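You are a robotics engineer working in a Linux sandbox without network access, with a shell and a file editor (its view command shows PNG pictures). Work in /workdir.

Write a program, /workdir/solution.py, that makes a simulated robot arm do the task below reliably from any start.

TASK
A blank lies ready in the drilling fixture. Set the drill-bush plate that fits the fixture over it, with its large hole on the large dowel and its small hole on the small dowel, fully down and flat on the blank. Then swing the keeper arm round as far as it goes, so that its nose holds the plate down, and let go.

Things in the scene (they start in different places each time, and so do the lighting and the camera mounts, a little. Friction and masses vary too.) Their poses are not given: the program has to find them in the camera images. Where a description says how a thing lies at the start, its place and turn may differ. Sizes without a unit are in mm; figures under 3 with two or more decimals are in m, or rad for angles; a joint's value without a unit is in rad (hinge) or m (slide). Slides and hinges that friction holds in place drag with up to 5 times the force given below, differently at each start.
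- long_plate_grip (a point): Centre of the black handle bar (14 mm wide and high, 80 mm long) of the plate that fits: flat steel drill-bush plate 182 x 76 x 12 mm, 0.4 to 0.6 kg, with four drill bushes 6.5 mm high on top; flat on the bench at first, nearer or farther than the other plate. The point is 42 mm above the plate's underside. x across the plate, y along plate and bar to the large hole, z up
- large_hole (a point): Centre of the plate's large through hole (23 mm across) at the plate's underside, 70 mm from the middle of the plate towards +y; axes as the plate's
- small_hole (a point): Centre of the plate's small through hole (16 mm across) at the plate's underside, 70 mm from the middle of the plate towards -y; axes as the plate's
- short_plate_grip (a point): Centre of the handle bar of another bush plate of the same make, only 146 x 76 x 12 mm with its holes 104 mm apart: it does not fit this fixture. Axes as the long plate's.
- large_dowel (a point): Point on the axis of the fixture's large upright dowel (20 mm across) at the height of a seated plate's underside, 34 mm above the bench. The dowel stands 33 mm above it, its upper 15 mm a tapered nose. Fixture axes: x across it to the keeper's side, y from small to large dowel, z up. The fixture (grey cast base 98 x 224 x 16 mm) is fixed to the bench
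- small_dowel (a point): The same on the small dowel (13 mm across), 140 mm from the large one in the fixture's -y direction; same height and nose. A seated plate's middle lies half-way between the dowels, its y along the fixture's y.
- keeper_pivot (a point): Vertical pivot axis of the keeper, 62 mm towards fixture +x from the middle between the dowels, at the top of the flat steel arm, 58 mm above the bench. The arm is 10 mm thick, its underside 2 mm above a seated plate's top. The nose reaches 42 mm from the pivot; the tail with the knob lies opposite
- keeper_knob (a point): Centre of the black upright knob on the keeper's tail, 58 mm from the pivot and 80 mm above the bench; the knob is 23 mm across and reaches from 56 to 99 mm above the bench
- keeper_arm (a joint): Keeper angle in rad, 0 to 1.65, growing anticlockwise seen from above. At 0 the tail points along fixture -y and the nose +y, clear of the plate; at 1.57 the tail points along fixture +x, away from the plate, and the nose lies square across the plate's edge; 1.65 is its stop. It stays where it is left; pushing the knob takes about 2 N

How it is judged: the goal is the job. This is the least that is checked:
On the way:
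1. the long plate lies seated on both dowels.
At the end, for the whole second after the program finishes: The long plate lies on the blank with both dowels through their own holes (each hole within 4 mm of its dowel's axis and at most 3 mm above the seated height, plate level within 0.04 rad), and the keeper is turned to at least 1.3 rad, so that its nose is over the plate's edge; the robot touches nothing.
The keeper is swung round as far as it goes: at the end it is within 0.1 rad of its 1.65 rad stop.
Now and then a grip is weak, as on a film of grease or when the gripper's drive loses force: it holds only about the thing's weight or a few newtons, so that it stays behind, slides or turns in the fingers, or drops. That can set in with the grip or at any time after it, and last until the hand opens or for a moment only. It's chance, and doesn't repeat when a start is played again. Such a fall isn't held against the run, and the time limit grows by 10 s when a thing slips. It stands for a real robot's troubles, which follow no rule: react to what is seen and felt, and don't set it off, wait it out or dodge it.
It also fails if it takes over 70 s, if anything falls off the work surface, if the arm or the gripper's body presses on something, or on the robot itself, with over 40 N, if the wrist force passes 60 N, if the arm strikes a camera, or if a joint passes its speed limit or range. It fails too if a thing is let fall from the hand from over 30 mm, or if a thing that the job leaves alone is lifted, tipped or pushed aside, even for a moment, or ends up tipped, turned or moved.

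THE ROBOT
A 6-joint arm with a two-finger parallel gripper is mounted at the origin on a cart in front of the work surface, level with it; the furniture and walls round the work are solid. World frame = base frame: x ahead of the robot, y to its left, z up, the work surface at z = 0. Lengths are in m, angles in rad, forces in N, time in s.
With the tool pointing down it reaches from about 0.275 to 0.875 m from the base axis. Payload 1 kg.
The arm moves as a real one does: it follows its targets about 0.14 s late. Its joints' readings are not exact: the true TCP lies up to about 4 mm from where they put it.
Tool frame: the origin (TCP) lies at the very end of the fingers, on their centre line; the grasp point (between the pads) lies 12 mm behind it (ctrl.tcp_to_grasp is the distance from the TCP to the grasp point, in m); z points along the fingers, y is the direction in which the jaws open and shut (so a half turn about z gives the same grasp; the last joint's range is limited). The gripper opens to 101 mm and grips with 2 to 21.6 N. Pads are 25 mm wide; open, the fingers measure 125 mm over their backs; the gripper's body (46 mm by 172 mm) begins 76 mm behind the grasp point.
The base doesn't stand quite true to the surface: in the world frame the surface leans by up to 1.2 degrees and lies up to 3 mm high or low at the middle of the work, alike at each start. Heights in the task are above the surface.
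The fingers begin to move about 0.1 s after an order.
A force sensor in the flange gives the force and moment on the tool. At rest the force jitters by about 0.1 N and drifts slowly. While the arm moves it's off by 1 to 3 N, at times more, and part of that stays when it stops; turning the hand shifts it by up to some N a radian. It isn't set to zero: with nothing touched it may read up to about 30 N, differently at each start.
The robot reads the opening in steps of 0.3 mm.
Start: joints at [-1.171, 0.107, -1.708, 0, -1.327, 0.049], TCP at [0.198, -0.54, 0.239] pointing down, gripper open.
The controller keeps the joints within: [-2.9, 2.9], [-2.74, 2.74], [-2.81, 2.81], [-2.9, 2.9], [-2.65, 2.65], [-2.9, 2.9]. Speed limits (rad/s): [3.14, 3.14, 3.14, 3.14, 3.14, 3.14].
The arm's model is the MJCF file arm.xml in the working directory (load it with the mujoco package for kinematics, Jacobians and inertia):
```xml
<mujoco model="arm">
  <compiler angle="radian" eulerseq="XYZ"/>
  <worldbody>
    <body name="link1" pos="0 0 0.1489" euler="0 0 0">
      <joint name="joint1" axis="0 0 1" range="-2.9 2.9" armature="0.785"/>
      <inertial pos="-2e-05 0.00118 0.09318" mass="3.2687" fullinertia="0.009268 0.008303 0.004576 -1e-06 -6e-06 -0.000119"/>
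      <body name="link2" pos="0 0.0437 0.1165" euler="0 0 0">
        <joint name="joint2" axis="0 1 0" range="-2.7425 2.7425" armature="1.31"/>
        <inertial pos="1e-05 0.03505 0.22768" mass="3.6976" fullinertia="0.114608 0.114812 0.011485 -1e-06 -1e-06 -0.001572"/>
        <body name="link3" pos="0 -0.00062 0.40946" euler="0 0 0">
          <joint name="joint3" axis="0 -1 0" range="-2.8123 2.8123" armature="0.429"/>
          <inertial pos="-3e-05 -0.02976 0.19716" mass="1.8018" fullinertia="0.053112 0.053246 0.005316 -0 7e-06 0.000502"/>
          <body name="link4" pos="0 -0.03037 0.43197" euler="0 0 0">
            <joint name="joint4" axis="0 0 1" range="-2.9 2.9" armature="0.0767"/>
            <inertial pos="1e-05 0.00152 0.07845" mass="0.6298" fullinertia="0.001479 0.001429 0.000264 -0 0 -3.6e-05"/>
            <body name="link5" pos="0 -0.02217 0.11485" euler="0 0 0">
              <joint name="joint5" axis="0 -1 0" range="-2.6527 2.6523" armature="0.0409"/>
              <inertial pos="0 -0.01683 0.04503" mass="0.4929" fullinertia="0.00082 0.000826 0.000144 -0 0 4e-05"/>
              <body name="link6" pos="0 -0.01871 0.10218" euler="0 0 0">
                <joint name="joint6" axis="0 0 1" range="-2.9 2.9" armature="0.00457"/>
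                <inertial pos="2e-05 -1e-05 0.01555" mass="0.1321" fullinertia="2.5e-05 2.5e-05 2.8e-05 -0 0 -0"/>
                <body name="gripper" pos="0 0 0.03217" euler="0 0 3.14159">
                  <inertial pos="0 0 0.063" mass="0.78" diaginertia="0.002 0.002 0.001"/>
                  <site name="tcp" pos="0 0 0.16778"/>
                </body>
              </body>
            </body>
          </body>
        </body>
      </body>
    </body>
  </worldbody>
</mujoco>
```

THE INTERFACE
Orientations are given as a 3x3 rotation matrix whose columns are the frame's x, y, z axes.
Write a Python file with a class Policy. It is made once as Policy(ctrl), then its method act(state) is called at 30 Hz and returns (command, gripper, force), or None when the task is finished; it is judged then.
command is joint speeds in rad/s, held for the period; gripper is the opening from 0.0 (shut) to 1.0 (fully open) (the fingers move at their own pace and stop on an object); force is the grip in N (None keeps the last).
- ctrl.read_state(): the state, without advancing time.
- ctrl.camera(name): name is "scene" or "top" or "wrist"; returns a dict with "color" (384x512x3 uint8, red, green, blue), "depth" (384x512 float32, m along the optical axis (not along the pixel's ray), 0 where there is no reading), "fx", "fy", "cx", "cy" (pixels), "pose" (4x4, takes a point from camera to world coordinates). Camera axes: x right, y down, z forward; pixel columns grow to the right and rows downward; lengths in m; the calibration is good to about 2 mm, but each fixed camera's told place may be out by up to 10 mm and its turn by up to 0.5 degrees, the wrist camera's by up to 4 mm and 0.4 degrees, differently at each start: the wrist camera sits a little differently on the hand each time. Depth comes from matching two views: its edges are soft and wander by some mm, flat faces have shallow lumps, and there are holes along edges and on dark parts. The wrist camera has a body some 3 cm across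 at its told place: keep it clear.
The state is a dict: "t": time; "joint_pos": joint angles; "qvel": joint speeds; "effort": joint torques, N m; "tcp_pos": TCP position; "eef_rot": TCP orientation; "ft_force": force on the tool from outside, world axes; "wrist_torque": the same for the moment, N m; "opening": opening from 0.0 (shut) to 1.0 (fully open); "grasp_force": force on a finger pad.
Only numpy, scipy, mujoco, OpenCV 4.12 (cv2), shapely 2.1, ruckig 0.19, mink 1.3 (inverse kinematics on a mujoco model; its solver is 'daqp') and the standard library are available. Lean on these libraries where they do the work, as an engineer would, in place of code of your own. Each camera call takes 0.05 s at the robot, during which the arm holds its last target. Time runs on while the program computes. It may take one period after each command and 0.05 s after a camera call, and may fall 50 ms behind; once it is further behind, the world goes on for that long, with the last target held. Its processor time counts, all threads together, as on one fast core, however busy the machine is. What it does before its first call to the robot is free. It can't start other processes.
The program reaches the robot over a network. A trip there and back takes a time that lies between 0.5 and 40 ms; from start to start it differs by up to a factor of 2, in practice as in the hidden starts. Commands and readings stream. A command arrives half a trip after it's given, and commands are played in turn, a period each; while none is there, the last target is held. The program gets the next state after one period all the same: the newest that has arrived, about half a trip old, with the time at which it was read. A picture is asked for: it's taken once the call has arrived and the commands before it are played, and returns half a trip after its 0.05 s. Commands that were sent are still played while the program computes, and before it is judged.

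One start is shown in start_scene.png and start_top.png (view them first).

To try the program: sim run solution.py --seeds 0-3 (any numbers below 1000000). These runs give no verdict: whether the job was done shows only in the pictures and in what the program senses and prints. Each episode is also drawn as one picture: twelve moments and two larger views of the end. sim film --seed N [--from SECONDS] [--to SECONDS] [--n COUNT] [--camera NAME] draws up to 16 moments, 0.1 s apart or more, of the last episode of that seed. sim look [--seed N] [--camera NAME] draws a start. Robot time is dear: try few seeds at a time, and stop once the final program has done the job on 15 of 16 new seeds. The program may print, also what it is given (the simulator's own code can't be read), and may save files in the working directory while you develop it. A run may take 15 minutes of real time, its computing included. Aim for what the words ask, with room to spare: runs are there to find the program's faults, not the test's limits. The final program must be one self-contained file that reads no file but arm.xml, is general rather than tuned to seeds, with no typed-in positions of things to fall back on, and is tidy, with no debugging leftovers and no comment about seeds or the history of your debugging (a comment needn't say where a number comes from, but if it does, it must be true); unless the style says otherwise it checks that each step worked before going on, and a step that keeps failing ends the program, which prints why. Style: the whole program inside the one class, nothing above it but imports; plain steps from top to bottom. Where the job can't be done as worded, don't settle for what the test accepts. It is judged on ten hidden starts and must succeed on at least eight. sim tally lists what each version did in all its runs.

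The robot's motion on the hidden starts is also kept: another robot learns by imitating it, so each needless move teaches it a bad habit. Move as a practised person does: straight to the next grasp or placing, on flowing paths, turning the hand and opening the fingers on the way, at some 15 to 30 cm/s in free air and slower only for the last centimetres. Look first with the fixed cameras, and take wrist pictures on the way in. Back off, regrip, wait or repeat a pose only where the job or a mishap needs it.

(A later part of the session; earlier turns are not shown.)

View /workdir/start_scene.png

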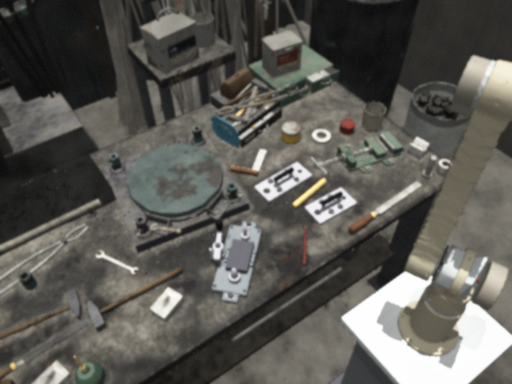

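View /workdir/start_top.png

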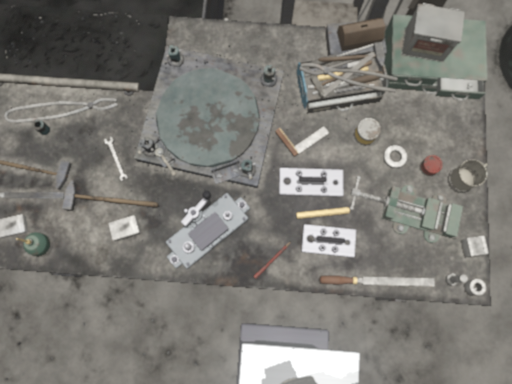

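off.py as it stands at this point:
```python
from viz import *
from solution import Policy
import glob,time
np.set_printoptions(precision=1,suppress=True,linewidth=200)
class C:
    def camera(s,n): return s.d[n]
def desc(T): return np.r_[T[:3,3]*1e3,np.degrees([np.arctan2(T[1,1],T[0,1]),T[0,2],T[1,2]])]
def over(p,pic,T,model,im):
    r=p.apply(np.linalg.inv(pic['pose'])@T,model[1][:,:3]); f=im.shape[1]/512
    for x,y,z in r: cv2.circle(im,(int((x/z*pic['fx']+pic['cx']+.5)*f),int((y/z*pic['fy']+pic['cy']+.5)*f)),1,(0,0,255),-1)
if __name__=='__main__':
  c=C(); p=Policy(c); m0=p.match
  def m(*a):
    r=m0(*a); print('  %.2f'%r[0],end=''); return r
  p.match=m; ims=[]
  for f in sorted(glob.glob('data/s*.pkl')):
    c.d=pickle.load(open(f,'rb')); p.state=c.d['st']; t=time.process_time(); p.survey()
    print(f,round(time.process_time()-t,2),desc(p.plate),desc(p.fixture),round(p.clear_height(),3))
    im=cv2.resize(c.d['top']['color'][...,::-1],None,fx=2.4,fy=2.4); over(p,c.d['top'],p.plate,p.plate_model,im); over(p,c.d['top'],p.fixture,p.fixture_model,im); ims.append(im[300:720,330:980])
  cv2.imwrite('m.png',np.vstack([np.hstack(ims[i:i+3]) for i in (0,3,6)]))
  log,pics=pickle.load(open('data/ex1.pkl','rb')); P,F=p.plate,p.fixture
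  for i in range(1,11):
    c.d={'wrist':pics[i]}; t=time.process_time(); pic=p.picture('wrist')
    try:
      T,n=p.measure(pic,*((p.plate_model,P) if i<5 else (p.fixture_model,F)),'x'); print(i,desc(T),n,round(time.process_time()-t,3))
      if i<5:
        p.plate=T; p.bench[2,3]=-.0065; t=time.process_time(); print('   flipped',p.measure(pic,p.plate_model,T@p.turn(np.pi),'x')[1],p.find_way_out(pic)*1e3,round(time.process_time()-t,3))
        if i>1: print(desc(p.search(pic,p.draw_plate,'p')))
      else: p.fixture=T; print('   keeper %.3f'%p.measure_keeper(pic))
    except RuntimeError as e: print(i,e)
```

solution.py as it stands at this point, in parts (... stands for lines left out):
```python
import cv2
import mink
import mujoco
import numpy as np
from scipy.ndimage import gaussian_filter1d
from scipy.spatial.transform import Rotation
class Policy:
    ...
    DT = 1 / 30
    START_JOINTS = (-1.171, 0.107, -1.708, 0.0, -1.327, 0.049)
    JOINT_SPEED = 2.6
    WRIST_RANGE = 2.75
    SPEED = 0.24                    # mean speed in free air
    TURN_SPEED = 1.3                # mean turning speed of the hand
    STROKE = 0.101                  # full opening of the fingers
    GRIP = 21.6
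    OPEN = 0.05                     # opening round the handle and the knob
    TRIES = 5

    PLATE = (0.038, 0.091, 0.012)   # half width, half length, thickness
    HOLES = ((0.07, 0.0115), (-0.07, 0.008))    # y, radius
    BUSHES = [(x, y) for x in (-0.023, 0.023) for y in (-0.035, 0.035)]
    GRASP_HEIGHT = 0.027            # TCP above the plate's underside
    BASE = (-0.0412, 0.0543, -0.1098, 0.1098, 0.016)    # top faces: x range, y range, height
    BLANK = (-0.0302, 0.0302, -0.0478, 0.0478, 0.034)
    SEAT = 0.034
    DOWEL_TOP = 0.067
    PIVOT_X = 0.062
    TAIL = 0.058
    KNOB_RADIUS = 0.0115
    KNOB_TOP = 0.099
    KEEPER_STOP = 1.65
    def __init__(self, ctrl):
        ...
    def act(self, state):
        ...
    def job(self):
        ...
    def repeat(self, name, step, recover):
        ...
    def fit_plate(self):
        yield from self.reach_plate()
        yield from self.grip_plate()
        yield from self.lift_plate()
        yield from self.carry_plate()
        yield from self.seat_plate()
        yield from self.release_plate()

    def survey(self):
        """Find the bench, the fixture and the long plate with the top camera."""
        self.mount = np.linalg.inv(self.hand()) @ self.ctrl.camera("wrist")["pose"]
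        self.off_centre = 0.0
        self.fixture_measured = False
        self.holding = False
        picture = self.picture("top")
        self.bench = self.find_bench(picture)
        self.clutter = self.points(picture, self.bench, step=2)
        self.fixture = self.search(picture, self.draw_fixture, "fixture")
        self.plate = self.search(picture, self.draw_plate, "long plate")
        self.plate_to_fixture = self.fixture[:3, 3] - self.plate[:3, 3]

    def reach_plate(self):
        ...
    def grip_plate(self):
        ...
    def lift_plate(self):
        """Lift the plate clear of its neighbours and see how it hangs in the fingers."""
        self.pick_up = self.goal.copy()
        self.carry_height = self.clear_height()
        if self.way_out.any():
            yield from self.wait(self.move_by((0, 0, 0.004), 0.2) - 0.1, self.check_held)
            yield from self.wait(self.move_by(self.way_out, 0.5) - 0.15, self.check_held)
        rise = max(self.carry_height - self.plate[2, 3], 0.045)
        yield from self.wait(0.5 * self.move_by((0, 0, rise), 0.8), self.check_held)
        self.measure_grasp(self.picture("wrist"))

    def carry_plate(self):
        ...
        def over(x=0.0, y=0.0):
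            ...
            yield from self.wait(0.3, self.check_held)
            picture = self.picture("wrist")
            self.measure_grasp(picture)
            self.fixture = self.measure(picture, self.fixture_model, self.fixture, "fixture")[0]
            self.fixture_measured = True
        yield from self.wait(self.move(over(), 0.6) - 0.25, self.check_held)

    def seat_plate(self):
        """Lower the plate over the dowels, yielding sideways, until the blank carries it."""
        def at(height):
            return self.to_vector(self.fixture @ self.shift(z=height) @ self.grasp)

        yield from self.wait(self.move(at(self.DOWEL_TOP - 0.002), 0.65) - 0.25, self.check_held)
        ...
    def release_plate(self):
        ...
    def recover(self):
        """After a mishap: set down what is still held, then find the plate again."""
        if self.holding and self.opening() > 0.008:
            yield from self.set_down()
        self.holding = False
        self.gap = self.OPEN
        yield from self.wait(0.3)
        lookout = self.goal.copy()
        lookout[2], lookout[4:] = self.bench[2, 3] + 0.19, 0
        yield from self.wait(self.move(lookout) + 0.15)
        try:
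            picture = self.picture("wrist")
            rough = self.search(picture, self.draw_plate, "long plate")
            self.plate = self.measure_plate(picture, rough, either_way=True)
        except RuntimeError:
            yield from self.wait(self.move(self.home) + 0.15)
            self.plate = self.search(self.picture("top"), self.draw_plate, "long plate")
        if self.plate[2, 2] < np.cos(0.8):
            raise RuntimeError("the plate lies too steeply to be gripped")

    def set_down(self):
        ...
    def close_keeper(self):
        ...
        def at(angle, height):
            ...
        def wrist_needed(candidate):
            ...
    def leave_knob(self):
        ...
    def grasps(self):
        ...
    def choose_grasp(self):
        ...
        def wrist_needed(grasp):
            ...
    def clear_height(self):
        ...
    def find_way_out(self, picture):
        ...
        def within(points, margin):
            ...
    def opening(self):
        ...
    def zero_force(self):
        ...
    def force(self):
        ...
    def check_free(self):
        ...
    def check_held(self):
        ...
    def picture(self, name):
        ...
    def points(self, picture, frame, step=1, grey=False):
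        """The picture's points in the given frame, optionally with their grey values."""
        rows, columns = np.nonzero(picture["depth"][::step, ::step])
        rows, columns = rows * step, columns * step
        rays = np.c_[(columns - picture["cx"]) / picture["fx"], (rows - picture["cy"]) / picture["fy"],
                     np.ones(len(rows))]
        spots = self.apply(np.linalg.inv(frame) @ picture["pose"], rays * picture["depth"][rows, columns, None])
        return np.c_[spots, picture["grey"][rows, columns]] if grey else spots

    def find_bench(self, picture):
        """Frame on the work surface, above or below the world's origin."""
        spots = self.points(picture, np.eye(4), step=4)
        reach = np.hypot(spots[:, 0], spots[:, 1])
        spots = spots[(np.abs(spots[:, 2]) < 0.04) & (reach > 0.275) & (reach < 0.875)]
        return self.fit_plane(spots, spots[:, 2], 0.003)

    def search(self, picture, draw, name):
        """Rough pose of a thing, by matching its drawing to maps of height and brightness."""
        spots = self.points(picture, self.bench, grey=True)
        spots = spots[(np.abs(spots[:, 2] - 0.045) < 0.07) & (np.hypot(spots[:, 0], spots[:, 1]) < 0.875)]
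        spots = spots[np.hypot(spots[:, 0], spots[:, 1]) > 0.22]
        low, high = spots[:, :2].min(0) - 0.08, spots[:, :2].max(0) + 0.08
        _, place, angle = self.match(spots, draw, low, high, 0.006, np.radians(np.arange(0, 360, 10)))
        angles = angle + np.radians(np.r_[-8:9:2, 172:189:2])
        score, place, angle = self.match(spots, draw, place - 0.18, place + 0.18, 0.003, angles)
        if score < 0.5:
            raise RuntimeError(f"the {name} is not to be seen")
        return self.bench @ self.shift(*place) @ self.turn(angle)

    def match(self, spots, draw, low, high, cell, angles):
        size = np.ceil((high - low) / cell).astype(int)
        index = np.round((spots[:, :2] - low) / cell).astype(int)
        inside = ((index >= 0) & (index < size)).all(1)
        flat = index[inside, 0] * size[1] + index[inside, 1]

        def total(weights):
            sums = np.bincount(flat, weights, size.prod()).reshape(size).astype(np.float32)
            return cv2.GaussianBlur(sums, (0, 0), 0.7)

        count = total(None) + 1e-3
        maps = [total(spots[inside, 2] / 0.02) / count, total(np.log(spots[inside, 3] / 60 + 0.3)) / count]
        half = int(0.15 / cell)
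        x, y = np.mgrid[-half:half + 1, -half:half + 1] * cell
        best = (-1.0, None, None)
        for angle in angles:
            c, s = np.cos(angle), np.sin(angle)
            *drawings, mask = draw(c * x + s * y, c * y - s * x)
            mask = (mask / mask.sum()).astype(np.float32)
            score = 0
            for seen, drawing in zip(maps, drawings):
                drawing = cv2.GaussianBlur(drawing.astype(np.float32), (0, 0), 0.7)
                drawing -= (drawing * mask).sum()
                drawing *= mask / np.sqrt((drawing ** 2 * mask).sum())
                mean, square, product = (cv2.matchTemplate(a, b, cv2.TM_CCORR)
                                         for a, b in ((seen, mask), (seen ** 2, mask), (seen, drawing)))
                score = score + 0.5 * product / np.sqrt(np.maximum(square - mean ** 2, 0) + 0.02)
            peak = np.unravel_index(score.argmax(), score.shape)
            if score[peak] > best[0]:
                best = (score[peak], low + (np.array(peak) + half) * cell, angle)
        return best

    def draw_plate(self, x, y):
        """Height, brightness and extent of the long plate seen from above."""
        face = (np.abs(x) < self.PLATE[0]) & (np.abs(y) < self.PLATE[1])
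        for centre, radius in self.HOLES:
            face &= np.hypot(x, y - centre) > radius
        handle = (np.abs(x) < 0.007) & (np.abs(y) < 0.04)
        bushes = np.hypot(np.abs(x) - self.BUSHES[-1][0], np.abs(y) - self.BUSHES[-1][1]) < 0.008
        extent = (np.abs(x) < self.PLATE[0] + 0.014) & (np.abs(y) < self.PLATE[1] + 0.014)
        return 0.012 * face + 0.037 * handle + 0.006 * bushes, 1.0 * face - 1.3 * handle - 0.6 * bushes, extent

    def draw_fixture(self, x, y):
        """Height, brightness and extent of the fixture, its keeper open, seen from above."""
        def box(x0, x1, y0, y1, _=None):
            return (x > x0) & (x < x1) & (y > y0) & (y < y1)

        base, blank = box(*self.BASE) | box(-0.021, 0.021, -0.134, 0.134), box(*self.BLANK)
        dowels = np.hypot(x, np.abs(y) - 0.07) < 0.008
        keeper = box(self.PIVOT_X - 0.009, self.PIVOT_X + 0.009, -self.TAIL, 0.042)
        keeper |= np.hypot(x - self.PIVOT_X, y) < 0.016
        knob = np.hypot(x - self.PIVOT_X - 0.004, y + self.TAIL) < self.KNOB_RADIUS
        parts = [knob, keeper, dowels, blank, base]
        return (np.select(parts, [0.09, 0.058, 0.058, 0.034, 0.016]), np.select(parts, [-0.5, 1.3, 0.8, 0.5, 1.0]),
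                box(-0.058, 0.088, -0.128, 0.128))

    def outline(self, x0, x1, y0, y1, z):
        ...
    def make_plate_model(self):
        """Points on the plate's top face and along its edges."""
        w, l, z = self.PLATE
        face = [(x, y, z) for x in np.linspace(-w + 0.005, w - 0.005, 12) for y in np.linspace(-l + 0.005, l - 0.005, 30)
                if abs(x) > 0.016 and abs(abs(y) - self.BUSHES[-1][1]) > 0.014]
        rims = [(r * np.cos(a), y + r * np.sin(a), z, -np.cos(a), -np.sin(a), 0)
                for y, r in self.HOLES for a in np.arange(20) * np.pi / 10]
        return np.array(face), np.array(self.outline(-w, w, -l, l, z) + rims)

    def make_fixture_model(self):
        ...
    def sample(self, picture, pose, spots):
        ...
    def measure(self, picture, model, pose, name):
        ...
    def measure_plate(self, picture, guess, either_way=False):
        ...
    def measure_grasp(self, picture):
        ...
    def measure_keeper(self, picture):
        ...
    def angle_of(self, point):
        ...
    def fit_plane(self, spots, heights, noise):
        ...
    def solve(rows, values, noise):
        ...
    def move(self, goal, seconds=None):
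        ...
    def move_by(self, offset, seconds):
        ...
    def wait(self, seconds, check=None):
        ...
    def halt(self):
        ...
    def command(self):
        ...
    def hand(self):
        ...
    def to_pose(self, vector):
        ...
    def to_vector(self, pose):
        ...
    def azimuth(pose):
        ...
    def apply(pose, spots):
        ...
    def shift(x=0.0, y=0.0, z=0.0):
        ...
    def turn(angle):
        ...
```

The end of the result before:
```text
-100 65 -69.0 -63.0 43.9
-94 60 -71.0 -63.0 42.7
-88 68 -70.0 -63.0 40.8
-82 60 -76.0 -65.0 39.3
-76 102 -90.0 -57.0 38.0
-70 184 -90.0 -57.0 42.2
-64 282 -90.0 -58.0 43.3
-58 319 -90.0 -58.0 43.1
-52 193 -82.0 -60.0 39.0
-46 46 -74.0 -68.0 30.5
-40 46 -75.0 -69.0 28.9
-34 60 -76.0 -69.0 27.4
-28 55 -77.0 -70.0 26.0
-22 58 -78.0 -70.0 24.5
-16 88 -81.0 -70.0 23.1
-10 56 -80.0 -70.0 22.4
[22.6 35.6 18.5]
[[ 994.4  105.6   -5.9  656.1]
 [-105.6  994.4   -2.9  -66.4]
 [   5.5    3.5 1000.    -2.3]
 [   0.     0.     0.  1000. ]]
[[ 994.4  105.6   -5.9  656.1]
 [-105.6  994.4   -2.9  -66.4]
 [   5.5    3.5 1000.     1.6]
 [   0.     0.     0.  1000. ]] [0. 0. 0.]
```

```bash
cd /workdir; python - <<'E'
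s=open('solution.py').read()
def R(a,b):
    global s
    assert s.count(a)==1,a
    s=s.replace(a,b)
R('''        rows, columns = np.nonzero(picture["depth"][::step, ::step])
''','''        depth = picture["depth"]
        nearest = cv2.erode(np.where(depth > 0, depth, np.inf), np.ones((7, 7), np.uint8))
        solid = (depth > 0) & (nearest > 0.87 * depth)      # not smeared off the edge of something nearer
        rows, columns = np.nonzero(solid[::step, ::step])
''')
R('rays * picture["depth"][rows, columns, None])','rays * depth[rows, columns, None])')
R('(0, 0, 0.004), 0.2','(0, 0, 0.002), 0.2')
R('''        self.fixture = self.search(picture, self.draw_fixture, "fixture")
        self.plate = self.search(picture, self.draw_plate, "long plate")
''','''        self.fixture = self.search(picture, "fixture", self.draw_fixture)
        self.plate = self.search_plate(picture)
''')
R('''            rough = self.search(picture, self.draw_plate, "long plate")
            self.plate = self.measure_plate(picture, rough, either_way=True)
''','''            self.plate = self.measure_plate(picture, self.search_plate(picture), either_way=True)
''')
R('self.search(self.picture("top"), self.draw_plate, "long plate")','self.search_plate(self.picture("top"))')
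a=s.index('    def search(self'); b=s.index('    def match(')
s=s[:a]+'''    def search(self, picture, name, draw, draw_rival=None):
        """Rough pose of a thing, by matching its drawing to maps of height and brightness.

        A place where the rival's drawing matches better is passed over.
        """
        spots = self.points(picture, self.bench, grey=True)
        reach = np.hypot(spots[:, 0], spots[:, 1])
        spots = spots[(np.abs(spots[:, 2] - 0.045) < 0.07) & (reach > 0.22) & (reach < 0.875)]
        low, high = spots[:, :2].min(0) - 0.12, spots[:, :2].max(0) + 0.12
        for _ in range(3):
            _, place, angle = self.match(spots, draw, low, high, 0.006, np.radians(np.arange(0, 360, 10)))
            window = (place - 0.18, place + 0.18, 0.003, angle + np.radians(np.r_[-8:9:2, 172:189:2]))
            score, place, angle = self.match(spots, draw, *window)
            if score < 0.45:
                break
            if draw_rival is None or score > self.match(spots, draw_rival, *window)[0]:
                return self.bench @ self.shift(*place) @ self.turn(angle)
            spots = spots[np.linalg.norm(spots[:, :2] - place, axis=1) > 0.06]
        raise RuntimeError(f"the {name} is not to be seen")

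    def search_plate(self, picture):
        return self.search(picture, "long plate", self.draw_plate, lambda x, y: self.draw_plate(x, y, self.SHORTER))

'''+s[b:]
a=s.index('    def draw_plate('); b=s.index('    def draw_fixture(')
s=s[:a]+'''    def draw_plate(self, x, y, shorter=0.0):
        """Height, brightness and extent of a plate seen from above."""
        face = (np.abs(x) < self.PLATE[0]) & (np.abs(y) < self.PLATE[1] - shorter)
        for centre, radius in self.HOLES:
            face &= np.hypot(x, y - centre + np.sign(centre) * shorter) > radius
        handle = (np.abs(x) < 0.007) & (np.abs(y) < 0.04)
        bushes = np.hypot(np.abs(x) - self.BUSH[0], np.abs(y) - self.BUSH[1] + shorter) < 0.008
        extent = (np.abs(x) < self.PLATE[0] + 0.014) & (np.abs(y) < self.PLATE[1] + 0.014)
        return 0.012 * face + 0.037 * handle + 0.006 * bushes, 1.0 * face - 1.3 * handle - 0.6 * bushes, extent

'''+s[b:]
R('''    BUSHES = [(x, y) for x in (-0.023, 0.023) for y in (-0.035, 0.035)]
''','''    BUSH = (0.0226, 0.0355)         # the bushes' distance from the middle in x and y
    SHORTER = 0.018                 # what the other plate lacks at each end
''')
R('self.BUSHES[-1][1]','self.BUSH[1]')
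open('solution.py','w').write(s)
E
sed -i "s/p.search(pic,p.draw_plate,'p')/p.search_plate(pic)/" off.py; OMP_NUM_THREADS=1 python off.py
cat > dbg_tail.py <<'E'

import pickle, time, os
_P=Policy
np.set_printoptions(precision=1,suppress=True,linewidth=200)
def desc(T): return np.r_[T[:3,3]*1e3,np.degrees([np.arctan2(T[1,1],T[0,1]),T[0,2],T[1,2]])]
class Policy(_P):
    def __init__(s,c):
        super().__init__(c); s.log=[]; s.pics=[]; s.phase=''; s.ev=[]
    def say(s,*a): s.ev.append('%.2f '%s.state['t']+' '.join(str(x) for x in a))
    def act(s,st):
        r=super().act(st)
        s.log.append((st,s.target.copy(),s.phase,s.gap))
        if r is None or st['t']>68:
            name='data/r%d.pkl'%(time.time_ns()//1000%10**9)
            pickle.dump((s.log,s.pics,s.ev,s.fixture),open(name,'wb'))
            print(name, 'keeper',round(getattr(s,'keeper',-1),3))
            for ph in ('seat_plate',):
                F=np.array([l[0]['ft_force'] for l in s.log if l[2]==ph])
                if len(F): print(ph,'max dF',abs(F-F[0]).max(0))
            return None
        return r
    def picture(s,n):
        p=super().picture(n); s.pics.append({**{k:v for k,v in p.items() if k!='grey'},'t':s.state['t'],'phase':s.phase,'fits':[]}); return p
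    def measure(s,pic,model,pose,name):
        s.pics[-1]['fits'].append([name,pose.copy(),None])
        T,n=super().measure(pic,model,pose,name); s.pics[-1]['fits'][-1][2]=T.copy()
        s.say(name,desc(T),'moved',desc(np.linalg.inv(pose)@T)-[0,0,0,90,0,0],n); return T,n
    def measure_grasp(s,pic):
        try: super().measure_grasp(pic)
        finally: s.say('grasp',desc(s.grasp),'off %.1f'%(s.off_centre*1e3))
    def measure_keeper(s,pic):
        a=super().measure_keeper(pic); s.say('keeper %.3f'%a); return a
    def find_way_out(s,pic):
        a=super().find_way_out(pic); s.say('way out',a*1e3); return a
def _wrap(n):
    def f(s,*a):
        s.phase=n; s.say('>',n)
        yield from getattr(_P,n)(s,*a)
    setattr(Policy,n,f)
for n in 'reach_plate grip_plate lift_plate carry_plate seat_plate release_plate recover set_down close_keeper leave_knob'.split(): _wrap(n)
E
cat > show.py <<'E'
from off import *
import sys
log,pics,ev,F=pickle.load(open(sys.argv[1],'rb')); print('\n'.join(ev))
p=Policy(None); ims=[]
for c in pics[1:]:
    im=c['color'][...,::-1].copy()
    for n,a,b in c['fits'][:1]+[f for f in c['fits'] if f[0]=='fixture']: over(p,c,a if b is None else b,p.plate_model if n=='plate' else p.fixture_model,im)
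    cv2.putText(im,'%.1f %s'%(c['t'],c['phase']),(5,375),0,.6,(255,255,0),2); ims.append(im)
ims+=[ims[0]*0]*(-len(ims)%3); cv2.imwrite('m.png',np.vstack([np.hstack(ims[i:i+3]) for i in range(0,len(ims),3)]))
if len(sys.argv)>2:
  a,b,k=map(float,sys.argv[2:5]); f0=log[0][0]['ft_force']
  for st,tg,ph,g in log[::int(k)]:
    if a<=st['t']<=b: print('%.2f'%st['t'],ph[:7],p.apply(np.linalg.inv(F),st['tcp_pos'])*1e3,(tg[:3]-st['tcp_pos'])*1e3,'F',(st['ft_force']-f0)@F[:3,:3],'o %.1f g %.1f'%(st['opening']*101,st['grasp_force']))
E
cat > go.sh <<'E'
cat solution.py dbg_tail.py > dbg.py; sim run dbg.py --seeds $1
E
sh go.sh 1
```

```text
  0.83  0.81  0.83  0.83  0.69data/s0.pkl 0.49 [648.5  11.4   5.9  80.   -0.2   0.6] [414.5 386.4   0.9 120.   -0.2   0.6] 0.112
  0.81  0.78  0.81  0.80  0.65data/s1.pkl 0.48 [631.4 -15.2  -6.1  88.   -0.1   0.3] [442.4 299.8  -8.3 140.   -0.1   0.3] 0.103
  0.75  0.75  0.73  0.77  0.67data/s10.pkl 0.48 [562.  -24.1   0.3 112.   -0.2   0.3] [442.  359.9  -2.  128.   -0.2   0.3] 0.109
  0.75  0.72  0.86  0.85  0.69data/s11.pkl 0.48 [438.1  28.9  -1.4 110.    0.1   0.7] [441.1 373.9  -5.6 134.    0.1   0.7] 0.105
  0.82  0.82  0.77  0.81  0.66data/s12.pkl 0.48 [554.1 -25.2  -3.8 106.   -0.5   0.4] [449.1 319.8  -7.4 138.   -0.5   0.4] 0.104
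  0.77  0.76  0.78  0.80  0.66data/s18.pkl 0.48 [449.5 -41.6  -9.5  94.   -0.1   0.4] [434.5 207.4 -11.2 126.   -0.1   0.4] 0.1
  0.78  0.77  0.83  0.84  0.69data/s20.pkl 0.48 [535.2   7.   11.1 116.   -0.2   1.1] [421.2 240.9   6.3 130.   -0.2   1.1] 0.117
  0.74  0.77  0.83  0.84  0.70data/s23.pkl 0.47 [521.6  22.5  -5.6 122.   -0.5   0.7] [452.7 379.4 -10.4 134.   -0.5   0.7] 0.101
  0.83  0.83  0.77  0.79  0.64data/s4.pkl 0.48 [645.7 -64.7  -2.   84.    0.    0.6] [414.7 325.3  -6.  128.    0.    0.6] 0.105
1 [656.5 -66.6  -3.7  83.7  -0.1   0.5] 61 0.006
   flipped 52 [34.8 -3.8  0.1] 0.011
2 [656.1 -66.5  -4.3  83.9  -0.3   0.4] 165 0.005
   flipped 141 [ 3.2 29.8 -0.2] 0.012
  0.75  0.81  0.60[656.1 -63.9  -5.9  84.    0.    0.6]
3 [655.9 -66.6  -4.6  83.9  -0.3   0.5] 158 0.004
   flipped 138 [ 3.2 29.8 -0.2] 0.013
  0.66  0.62  0.70  0.56  0.63  0.47[654.7 -65.2  -5.9  84.    0.    0.6]
4 [656.2 -66.4  -4.3  83.9  -0.5   0.5] 174 0.004
   flipped 143 [ 3.2 29.8 -0.2] 0.012
  0.74  0.81  0.60[656.8 -64.1  -5.9  84.    0.    0.6]
5 the x is not where it should be
6 too little of the x's outline is seen
7 [422.5 318.2  -8.5 126.   -0.1   0.5] 120 0.004
   keeper 0.025
8 [422.8 319.1  -9.2 126.   -0.1   0.5] 137 0.005
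   keeper 0.033
9 [422.3 319.5  -9.6 126.   -0.2   0.5] 173 0.005
   keeper 0.039
10 [423.3 322.7  -9.3 126.    0.1   0.7] 115 0.004
   keeper 0.080
seed 1: ran (15.67 s, 0.47 s of it while the program computed)
  peaks (forces smoothed over 0.04 s; joint_speed as a share of its limit): {'wrist_N': 11.71, 'joint_speed': 0.47}
  printed:
    Done: the plate is seated and the keeper is at its stop.
    data/r77493737.pkl keeper 1.715
    seat_plate max dF [2.1 1.4 6. ]
seed 1 drawn, picture: /workdir/pics/film_11_1.png
1 run
```

```bash
cd /workdir; python show.py data/r77493737.pkl 3 16 3
```

View /workdir/m.png

View /workdir/pics/film_11_1.png

```text
0.00 > reach_plate
3.48 plate [639.8 -27.6  -2.5  86.8  -0.3   0.5] moved [ 8.5 -9.8  3.2 -1.2 -0.1  0.2] 176
3.48 plate [639.6 -27.8  -2.5 -93.3  -0.3   0.5] moved [ 0.1  0.2 -0.  -0.1 -0.  -0. ] 147
3.48 way out [ 7.5  6.7 -0. ]
4.27 > grip_plate
4.77 > lift_plate
5.60 plate [648.8 -21.4  27.2  86.9  -0.3   0.5] moved [ 2.7 -0.4 -0.5  0.1 -0.2 -0.1] 132
5.60 grasp [ -2.6   0.4  27.5 179.9  -0.2  -0.1] off -2.6
5.60 > carry_plate
7.05 plate [425.1 213.2 110.8 138.9  -0.5   0.2] moved [ 0.3 -0.1  0.  -0.1  0.   0. ] 115
7.05 grasp [ -2.9   0.5  27.5 180.   -0.1  -0. ] off -2.9
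7.05 fixture [447.2 289.2  -5.9 137.6  -0.1   0.5] moved [-1.3 -0.4 -0.9 -2.4  0.2 -0. ] 104
7.43 > seat_plate
9.23 > release_plate
9.50 plate [447.7 289.7  27.6 137.8  -0.1   0.5] moved [ 0.5 -0.3 -0.5  0.3 -0.  -0. ] 118
9.50 keeper 0.110
9.50 > close_keeper
13.45 > leave_knob
14.32 keeper 1.715
3.08 reach_p [-157.1 -344.3  141.8] [19.6 21.6 -3.9] F [-1.2  0.3 -0.5] o 50.1 g 0.0
3.17 reach_p [-138.4 -343.3  138.7] [15.9 16.9 -3.8] F [-0.9  0.  -0.1] o 50.1 g 0.0
3.27 reach_p [-123.3 -342.6  136. ] [11.6 11.8 -7.7] F [-0.4  0.3 -0.4] o 50.1 g 0.0
3.38 reach_p [-111.9 -343.   132.3] [  6.1   6.7 -12.7] F [-0.8  0.5  0.1] o 50.1 g 0.0
3.48 reach_p [-105.2 -342.9  124.9] [  2.1   1.7 -15.1] F [-0.2  0.2  0.3] o 50.1 g 0.0
3.63 reach_p [-103.3 -342.8  113. ] [  2.8  -2.1 -16.6] F [-1.1  0.6 -0.5] o 50.1 g 0.0
3.73 reach_p [-100.4 -346.4  107.1] [  1.2  -5.5 -26.5] F [-0.2  0.5  0.9] o 50.1 g 0.0
3.83 reach_p [-101.9 -349.1   91.6] [  2.7  -5.5 -26.2] F [-0.9  0.6 -0. ] o 50.1 g 0.0
3.93 reach_p [-104.2 -351.9   73.6] [  2.8  -2.7 -21.2] F [-1.4  1.1 -1.2] o 50.1 g 0.0
4.03 reach_p [-104.6 -354.8   59.6] [  1.   -0.4 -19. ] F [-0.8  0.7 -0.4] o 50.1 g 0.0
4.13 reach_p [-104.1 -355.7   47.8] [ -0.   -0.2 -16.1] F [-0.7  0.3  0.1] o 50.1 g 0.0
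4.23 reach_p [-104.2 -355.5   37. ] [ 0.3 -0.1 -9.4] F [-1.1 -0.  -0.4] o 50.1 g 0.0
4.33 grip_pl [-104.4 -355.2   29.8] [ 0.6 -0.1 -2.3] F [-1.1  0.6 -0.2] o 50.1 g 0.0
4.43 grip_pl [-104.2 -355.5   27.9] [ 0.3 -0.1 -0.5] F [-1.2  0.6 -0.3] o 45.3 g 0.0
4.53 grip_pl [-103.5 -356.3   28.7] [-0.8 -0.1 -1.2] F [-1.   0.5 -0. ] o 32.3 g 0.0
4.63 grip_pl [-104.5 -355.2   28.1] [ 0.7 -0.1 -0.6] F [-2.   1.7  0.4] o 18.1 g 0.0
4.73 grip_pl [-104.3 -355.5   27.9] [ 0.3 -0.  -0.5] F [-1.1  0.8  0.5] o 13.9 g 21.6
4.83 lift_pl [-104.2 -355.5   27.9] [ 0.3 -0.   0.5] F [-1.1  1.   0.5] o 13.9 g 21.6
4.93 lift_pl [-104.2 -355.5   27.9] [1.1 0.6 1.5] F [-1.1  1.   0.5] o 13.9 g 21.6
5.03 lift_pl [-104.2 -355.5   27.9] [2.9 2.3 1.5] F [-0.8  0.5 -0.7] o 13.9 g 21.6
5.13 lift_pl [-104.1 -355.4   27.9] [5.  4.1 1.5] F [-1.6  0.4 -1.3] o 13.9 g 21.6
5.23 lift_pl [-101.  -355.7   27.9] [4.6 3.7 3.7] F [-0.8  0.8 -2.5] o 13.9 g 21.6
5.33 lift_pl [ -97.9 -355.5   28. ] [ 3.5  1.9 13.6] F [-0.9  0.6 -4.6] o 13.9 g 21.6
5.43 lift_pl [ -97.2 -353.8   31.4] [ 4.2  0.3 26.2] F [-1.1  0.4 -6.2] o 13.9 g 21.6
5.53 lift_pl [ -96.5 -354.3   44.3] [ 3.5 -0.1 32.7] F [-0.8  0.5 -5.4] o 13.9 g 21.6
5.68 carry_p [ -93.5 -358.    75.9] [-2.9  1.5 21.2] F [-1.1  0.9 -3.8] o 13.9 g 21.6
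5.78 carry_p [ -91.9 -359.6   90.5] [-13.1   9.3  25.1] F [ 0.7 -1.9 -5. ] o 13.9 g 21.6
5.88 carry_p [ -96.5 -349.4  103.8] [-16.1  19.3  26. ] F [-2.5  0.8 -5.7] o 13.9 g 21.6
5.98 carry_p [ -93.1 -337.8  122.5] [-28.   27.   14.8] F [-1.8 -0.8 -4.4] o 13.9 g 21.6
6.08 carry_p [ -90.9 -317.4  137.4] [-36.2  33.1   0.5] F [-0.5 -1.9 -2.4] o 13.9 g 21.6
6.18 carry_p [ -89.7 -289.1  141.7] [-40.1  37.1  -3.7] F [-0.1 -0.7 -3.5] o 13.9 g 21.6
6.28 carry_p [ -89.4 -256.   141.4] [-41.1  39.6  -3.3] F [-0.2 -0.5 -4.7] o 13.9 g 21.6
6.38 carry_p [ -87.7 -221.4  141.9] [-42.   40.3  -3.7] F [-0.   0.2 -4.6] o 13.9 g 21.6
6.48 carry_p [ -85.7 -185.8  142.7] [-41.5  39.1  -4.4] F [ 0.4 -0.6 -5. ] o 13.9 g 21.6
6.58 carry_p [ -84.2 -150.3  142.9] [-38.5  36.3  -4.5] F [ 0.3  0.4 -3.7] o 13.9 g 21.6
6.68 carry_p [ -82.8 -117.1  143.2] [-34.   31.8  -4.6] F [-0.3  0.2 -4.5] o 13.9 g 21.6
6.78 carry_p [-81.5 -87.4 143.4] [-27.5  26.3  -4.7] F [ 1.2  1.3 -4.8] o 13.9 g 21.6
6.88 carry_p [-80.3 -62.7 143.6] [-18.   21.8  -4.7] F [ 1.7  0.3 -4.6] o 13.9 g 21.6
6.98 carry_p [-77.8 -43.9 143.5] [-6.4 16.  -4.6] F [ 1.1  0.7 -4.5] o 13.9 g 21.6
7.13 carry_p [-70.5 -29.5 142.8] [ 2.2  9.5 -3.8] F [ 1.9  1.3 -3.4] o 13.9 g 21.6
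7.23 carry_p [-67.3 -27.2 141.1] [ 6.5 19.1 -2.1] F [-0.2 -0.7 -4.2] o 13.9 g 21.6
7.33 carry_p [-57.1 -22.9 139.6] [ 8.4 24.5 -0.6] F [ 1.   0.1 -4.5] o 13.9 g 21.6
7.43 seat_pl [-42.4 -17.4 139.7] [ 7.7 25.  -1. ] F [ 1.5 -0.3 -4. ] o 13.9 g 21.6
7.53 seat_pl [-26.6 -10.7 139.5] [ 5.9 19.8 -5.4] F [ 1.6  0.2 -4.5] o 13.9 g 21.6
7.63 seat_pl [-13.1  -5.1 137.5] [  2.6  10.9 -12.1] F [ 2.1  0.2 -3.7] o 13.9 g 21.6
7.73 seat_pl [ -4.9  -1.3 131.2] [ -0.    2.5 -16.2] F [ 2.3  0.3 -2.9] o 13.9 g 21.6
7.83 seat_pl [ -3.4   0.2 121.1] [  0.1   0.4 -16.6] F [ 1.5  0.9 -3.7] o 13.9 g 21.6
7.93 seat_pl [ -2.6   0.2 111. ] [ -0.4  -0.1 -16. ] F [ 1.6 -0.2 -3.7] o 13.9 g 21.6
8.03 seat_pl [ -2.6   0.3 101.2] [ -0.4  -0.2 -12.6] F [ 1.8  0.5 -4.1] o 13.9 g 21.6
8.13 seat_pl [-3.3  0.5 92.4] [ 0.3  0.2 -7.5] F [ 2.1  0.  -4.5] o 13.9 g 21.6
8.23 seat_pl [-3.4  0.6 87.3] [ 0.4  0.3 -6.4] F [ 1.8  0.5 -4.8] o 13.9 g 21.6
8.33 seat_pl [-1.9  0.2 84.3] [-0.9 -0.6 -7.8] F [ 1.7 -0.1 -3.8] o 13.9 g 21.6
8.43 seat_pl [-1.8  0.3 80.3] [-0.9 -0.7 -8. ] F [ 2.1  0.2 -4.1] o 13.9 g 21.6
8.53 seat_pl [-2.6  0.5 75.4] [-0.2 -0.3 -6.8] F [ 1.5  0.3 -4.1] o 13.9 g 21.6
8.63 seat_pl [-2.8  0.6 71.1] [-0.1 -0.2 -5.9] F [ 1.8  0.5 -4. ] o 13.9 g 21.6
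8.73 seat_pl [-2.6  0.5 67.7] [-0.3 -0.3 -5.5] F [ 1.8 -0.2 -4.3] o 13.9 g 21.6
8.83 seat_pl [-2.4  0.5 64.5] [-0.3 -0.4 -3.8] F [ 1.7  0.1 -3.9] o 13.9 g 21.6
8.93 seat_pl [-2.9  0.6 61.8] [ 0.1 -0.1 -2.4] F [ 1.4  0.3 -4.5] o 13.9 g 21.6
9.03 seat_pl [-2.5  0.6 61. ] [-0.3 -0.3 -2.7] F [ 1.3 -0.  -3.9] o 13.9 g 21.6
9.13 seat_pl [-2.1  0.4 60.9] [-0.7 -0.5 -3.9] F [ 0.7  0.4 -0.6] o 13.9 g 21.6
9.23 release [-2.1  0.3 60.9] [-0.7 -0.5 -3.5] F [-0.9  1.   3.4] o 13.9 g 21.6
9.33 release [-2.1  0.3 60.9] [-0.7 -0.5  0. ] F [-2.2  1.3  6.1] o 13.9 g 21.6
9.43 release [-0.1 -0.1 60. ] [-2.4 -1.6  0.9] F [ 2.   0.1 -0.4] o 22.9 g 0.0
9.58 close_k [-0.9  0.1 61.4] [-1.7 -1.2  2.2] F [2.1 0.3 0.3] o 43.5 g 0.0
9.68 close_k [-2.6  0.6 61.3] [-0.1 -0.3 14.2] F [ 2.2 -0.  -0.6] o 49.2 g 0.0
9.78 close_k [-5.1  0.9 66.9] [ 1.8  1.3 24.9] F [ 1.1 -0.2 -0.8] o 49.8 g 0.0
9.88 close_k [-4.4  0.7 81.1] [ 7.7  1.6 26.1] F [ 1.5 -0.1 -0.7] o 50.1 g 0.0
9.98 close_k [-0.6 -1.1 98.9] [20.4  2.  17.4] F [ 1.6  0.9 -0.3] o 50.1 g 0.0
10.08 close_k [  8.7  -8.6 112.7] [30.2  2.9  4.3] F [ 1.7 -0.2  0.4] o 50.1 g 0.0
10.18 close_k [ 23.6 -20.6 119.2] [32.7  2.7 -2.2] F [2.2 0.7 1.5] o 50.1 g 0.0
10.28 close_k [ 38.4 -34.3 118.8] [29.1  3.1 -3.6] F [ 1.9 -0.7  0.1] o 50.1 g 0.0
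10.38 close_k [ 53.1 -47.2 117.7] [ 16.3   1.8 -10.8] F [ 2.3 -0.3  0.3] o 50.1 g 0.0
10.48 close_k [ 63.7 -56.1 113.6] [  2.6  -0.1 -18.6] F [ 3.1 -0.9  1. ] o 50.1 g 0.0
10.58 close_k [ 65.3 -57.7 103. ] [  0.3  -0.2 -20. ] F [2.4 0.1 0. ] o 50.1 g 0.0
10.68 close_k [ 65.8 -57.8  90.7] [ -0.   -0.5 -16.8] F [1.5 0.  0.3] o 50.1 g 0.0
10.78 close_k [ 65.6 -57.6  79.7] [ 0.2 -0.4 -8.7] F [ 3.1  0.6 -0.3] o 48.3 g 0.0
10.88 close_k [ 64.5 -57.3  72.2] [ 1.6  0.9 -1.2] F [ 2.1 -0.1 -0.6] o 36.8 g 0.0
10.98 close_k [ 65.6 -57.6  71.3] [ 2.6  2.7 -0.3] F [2.4 0.2 0.1] o 27.5 g 0.0
11.08 close_k [ 67.4 -58.1  71.6] [ 3.8  6.4 -0.6] F [1.5 0.6 0.7] o 26.3 g 0.0
11.18 close_k [ 69.4 -57.6  71.1] [ 6.2 11.5 -0.2] F [0.7 0.3 1.2] o 26.0 g 1.5
11.28 close_k [ 73.  -56.3  70.9] [ 7.6 16.8 -0.1] F [-1.   0.8  2.6] o 26.0 g 1.6
11.38 close_k [ 81.  -53.6  70.9] [ 5.6 18.3 -0. ] F [-0.7  0.7  2.9] o 26.0 g 1.5
11.48 close_k [ 88.9 -49.6  70.8] [ 3.1 19.   0.1] F [-0.3  0.9  1.7] o 26.0 g 1.5
11.58 close_k [ 96.  -44.6  70.4] [ 0.3 19.5  0.5] F [-0.1  0.9  2. ] o 26.0 g 1.5
11.68 close_k [102.4 -38.4  70.2] [-2.4 19.4  0.6] F [-0.7  0.7  1.3] o 26.0 g 1.5
11.78 close_k [107.7 -31.3  70.1] [-4.7 18.1  0.8] F [1.  0.4 1.1] o 26.0 g 1.5
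11.88 close_k [111.8 -23.5  70. ] [-5.3 15.1  0.9] F [1.1 1.6 1.8] o 26.0 g 1.4
11.98 close_k [114.3 -16.5  70. ] [-4.5 11.7  0.9] F [0.7 0.3 0.8] o 26.0 g 1.3
12.08 close_k [115.7 -11.2  70. ] [-2.9  8.5  1. ] F [ 1.7  1.  -0.3] o 26.0 g 1.3
12.18 close_k [116.4  -8.   69.9] [-2.1  6.8  1.1] F [1.5 1.5 0.2] o 26.0 g 1.2
12.28 close_k [117.1  -6.4  69.8] [-2.4  6.2  1.1] F [1.6 1.3 0.1] o 26.0 g 1.2
12.38 close_k [118.   -4.4  69.8] [-2.6  5.2  1.1] F [ 1.6  1.  -0.7] o 26.0 g 1.3
12.48 close_k [118.6  -1.8  69.9] [-2.2  3.9  1. ] F [ 1.6  1.7 -0.5] o 26.0 g 1.3
12.58 close_k [119.2   0.4  70.1] [-2.1  2.9  0.9] F [ 2.4  1.4 -1.4] o 26.0 g 1.3
12.68 close_k [119.6   2.4  70.4] [-2.   2.2  0.6] F [ 2.1  1.4 -1.2] o 26.0 g 1.3
12.78 close_k [119.9   4.2  70.7] [-2.1  1.6  0.3] F [ 2.1  1.6 -1.7] o 26.0 g 1.3
12.88 close_k [120.    5.8  71. ] [-2.2  1.3 -0. ] F [ 2.6  1.1 -2. ] o 26.0 g 1.4
12.98 close_k [119.9   6.7  71. ] [-2.6  1.6 -0.1] F [ 2.6 -0.2 -2. ] o 26.0 g 2.0
13.08 close_k [119.5   6.8  71. ] [-3.6  2.6 -0.1] F [ 2.7 -1.1 -2.7] o 26.0 g 2.7
13.18 close_k [119.2   6.8  71. ] [-4.6  3.5 -0.1] F [ 2.7 -2.4 -2.9] o 26.0 g 3.3
13.28 close_k [118.9   6.8  71. ] [-5.6  4.5 -0.1] F [ 3.2 -3.6 -3.2] o 26.0 g 3.8
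13.38 close_k [118.5   6.8  71. ] [-6.7  5.4 -0.1] F [ 3.  -4.6 -3.6] o 26.0 g 4.4
13.48 leave_k [118.2   6.8  71. ] [-2.3  2.9 -0. ] F [ 2.7 -6.  -3.8] o 26.3 g 5.0
13.58 leave_k [118.3   7.6  71. ] [ 4.6 -1.9  0. ] F [ 2.4 -2.4 -3.3] o 27.8 g 3.5
13.68 leave_k [120.9  10.9  71.9] [ 5.2 -6.   1.7] F [ 4.   4.7 -0.8] o 39.5 g 0.0
13.78 leave_k [122.5   6.8  74.5] [ 1.1 -4.5 10.6] F [ 3.6  3.7 -0.2] o 48.6 g 0.0
13.88 leave_k [120.    7.6  77.9] [ 3.5 -3.2 23.5] F [ 3.5  4.4 -1.4] o 49.8 g 0.0
13.98 leave_k [119.8   5.6  91.2] [ 2.1 -1.9 27. ] F [ 3.9  4.3 -0.4] o 50.1 g 0.0
14.08 leave_k [121.7   4.4 110.2] [-0.  -2.5 20.6] F [4.3 3.9 0.1] o 50.1 g 0.0
14.18 leave_k [121.9   3.3 125.9] [-0.9 -2.1  8.8] F [4.3 3.1 0.9] o 50.1 g 0.0
14.28 leave_k [121.7   2.8 134.8] [-1.2 -1.7 -0. ] F [3.6 4.7 0.7] o 50.1 g 0.0
```

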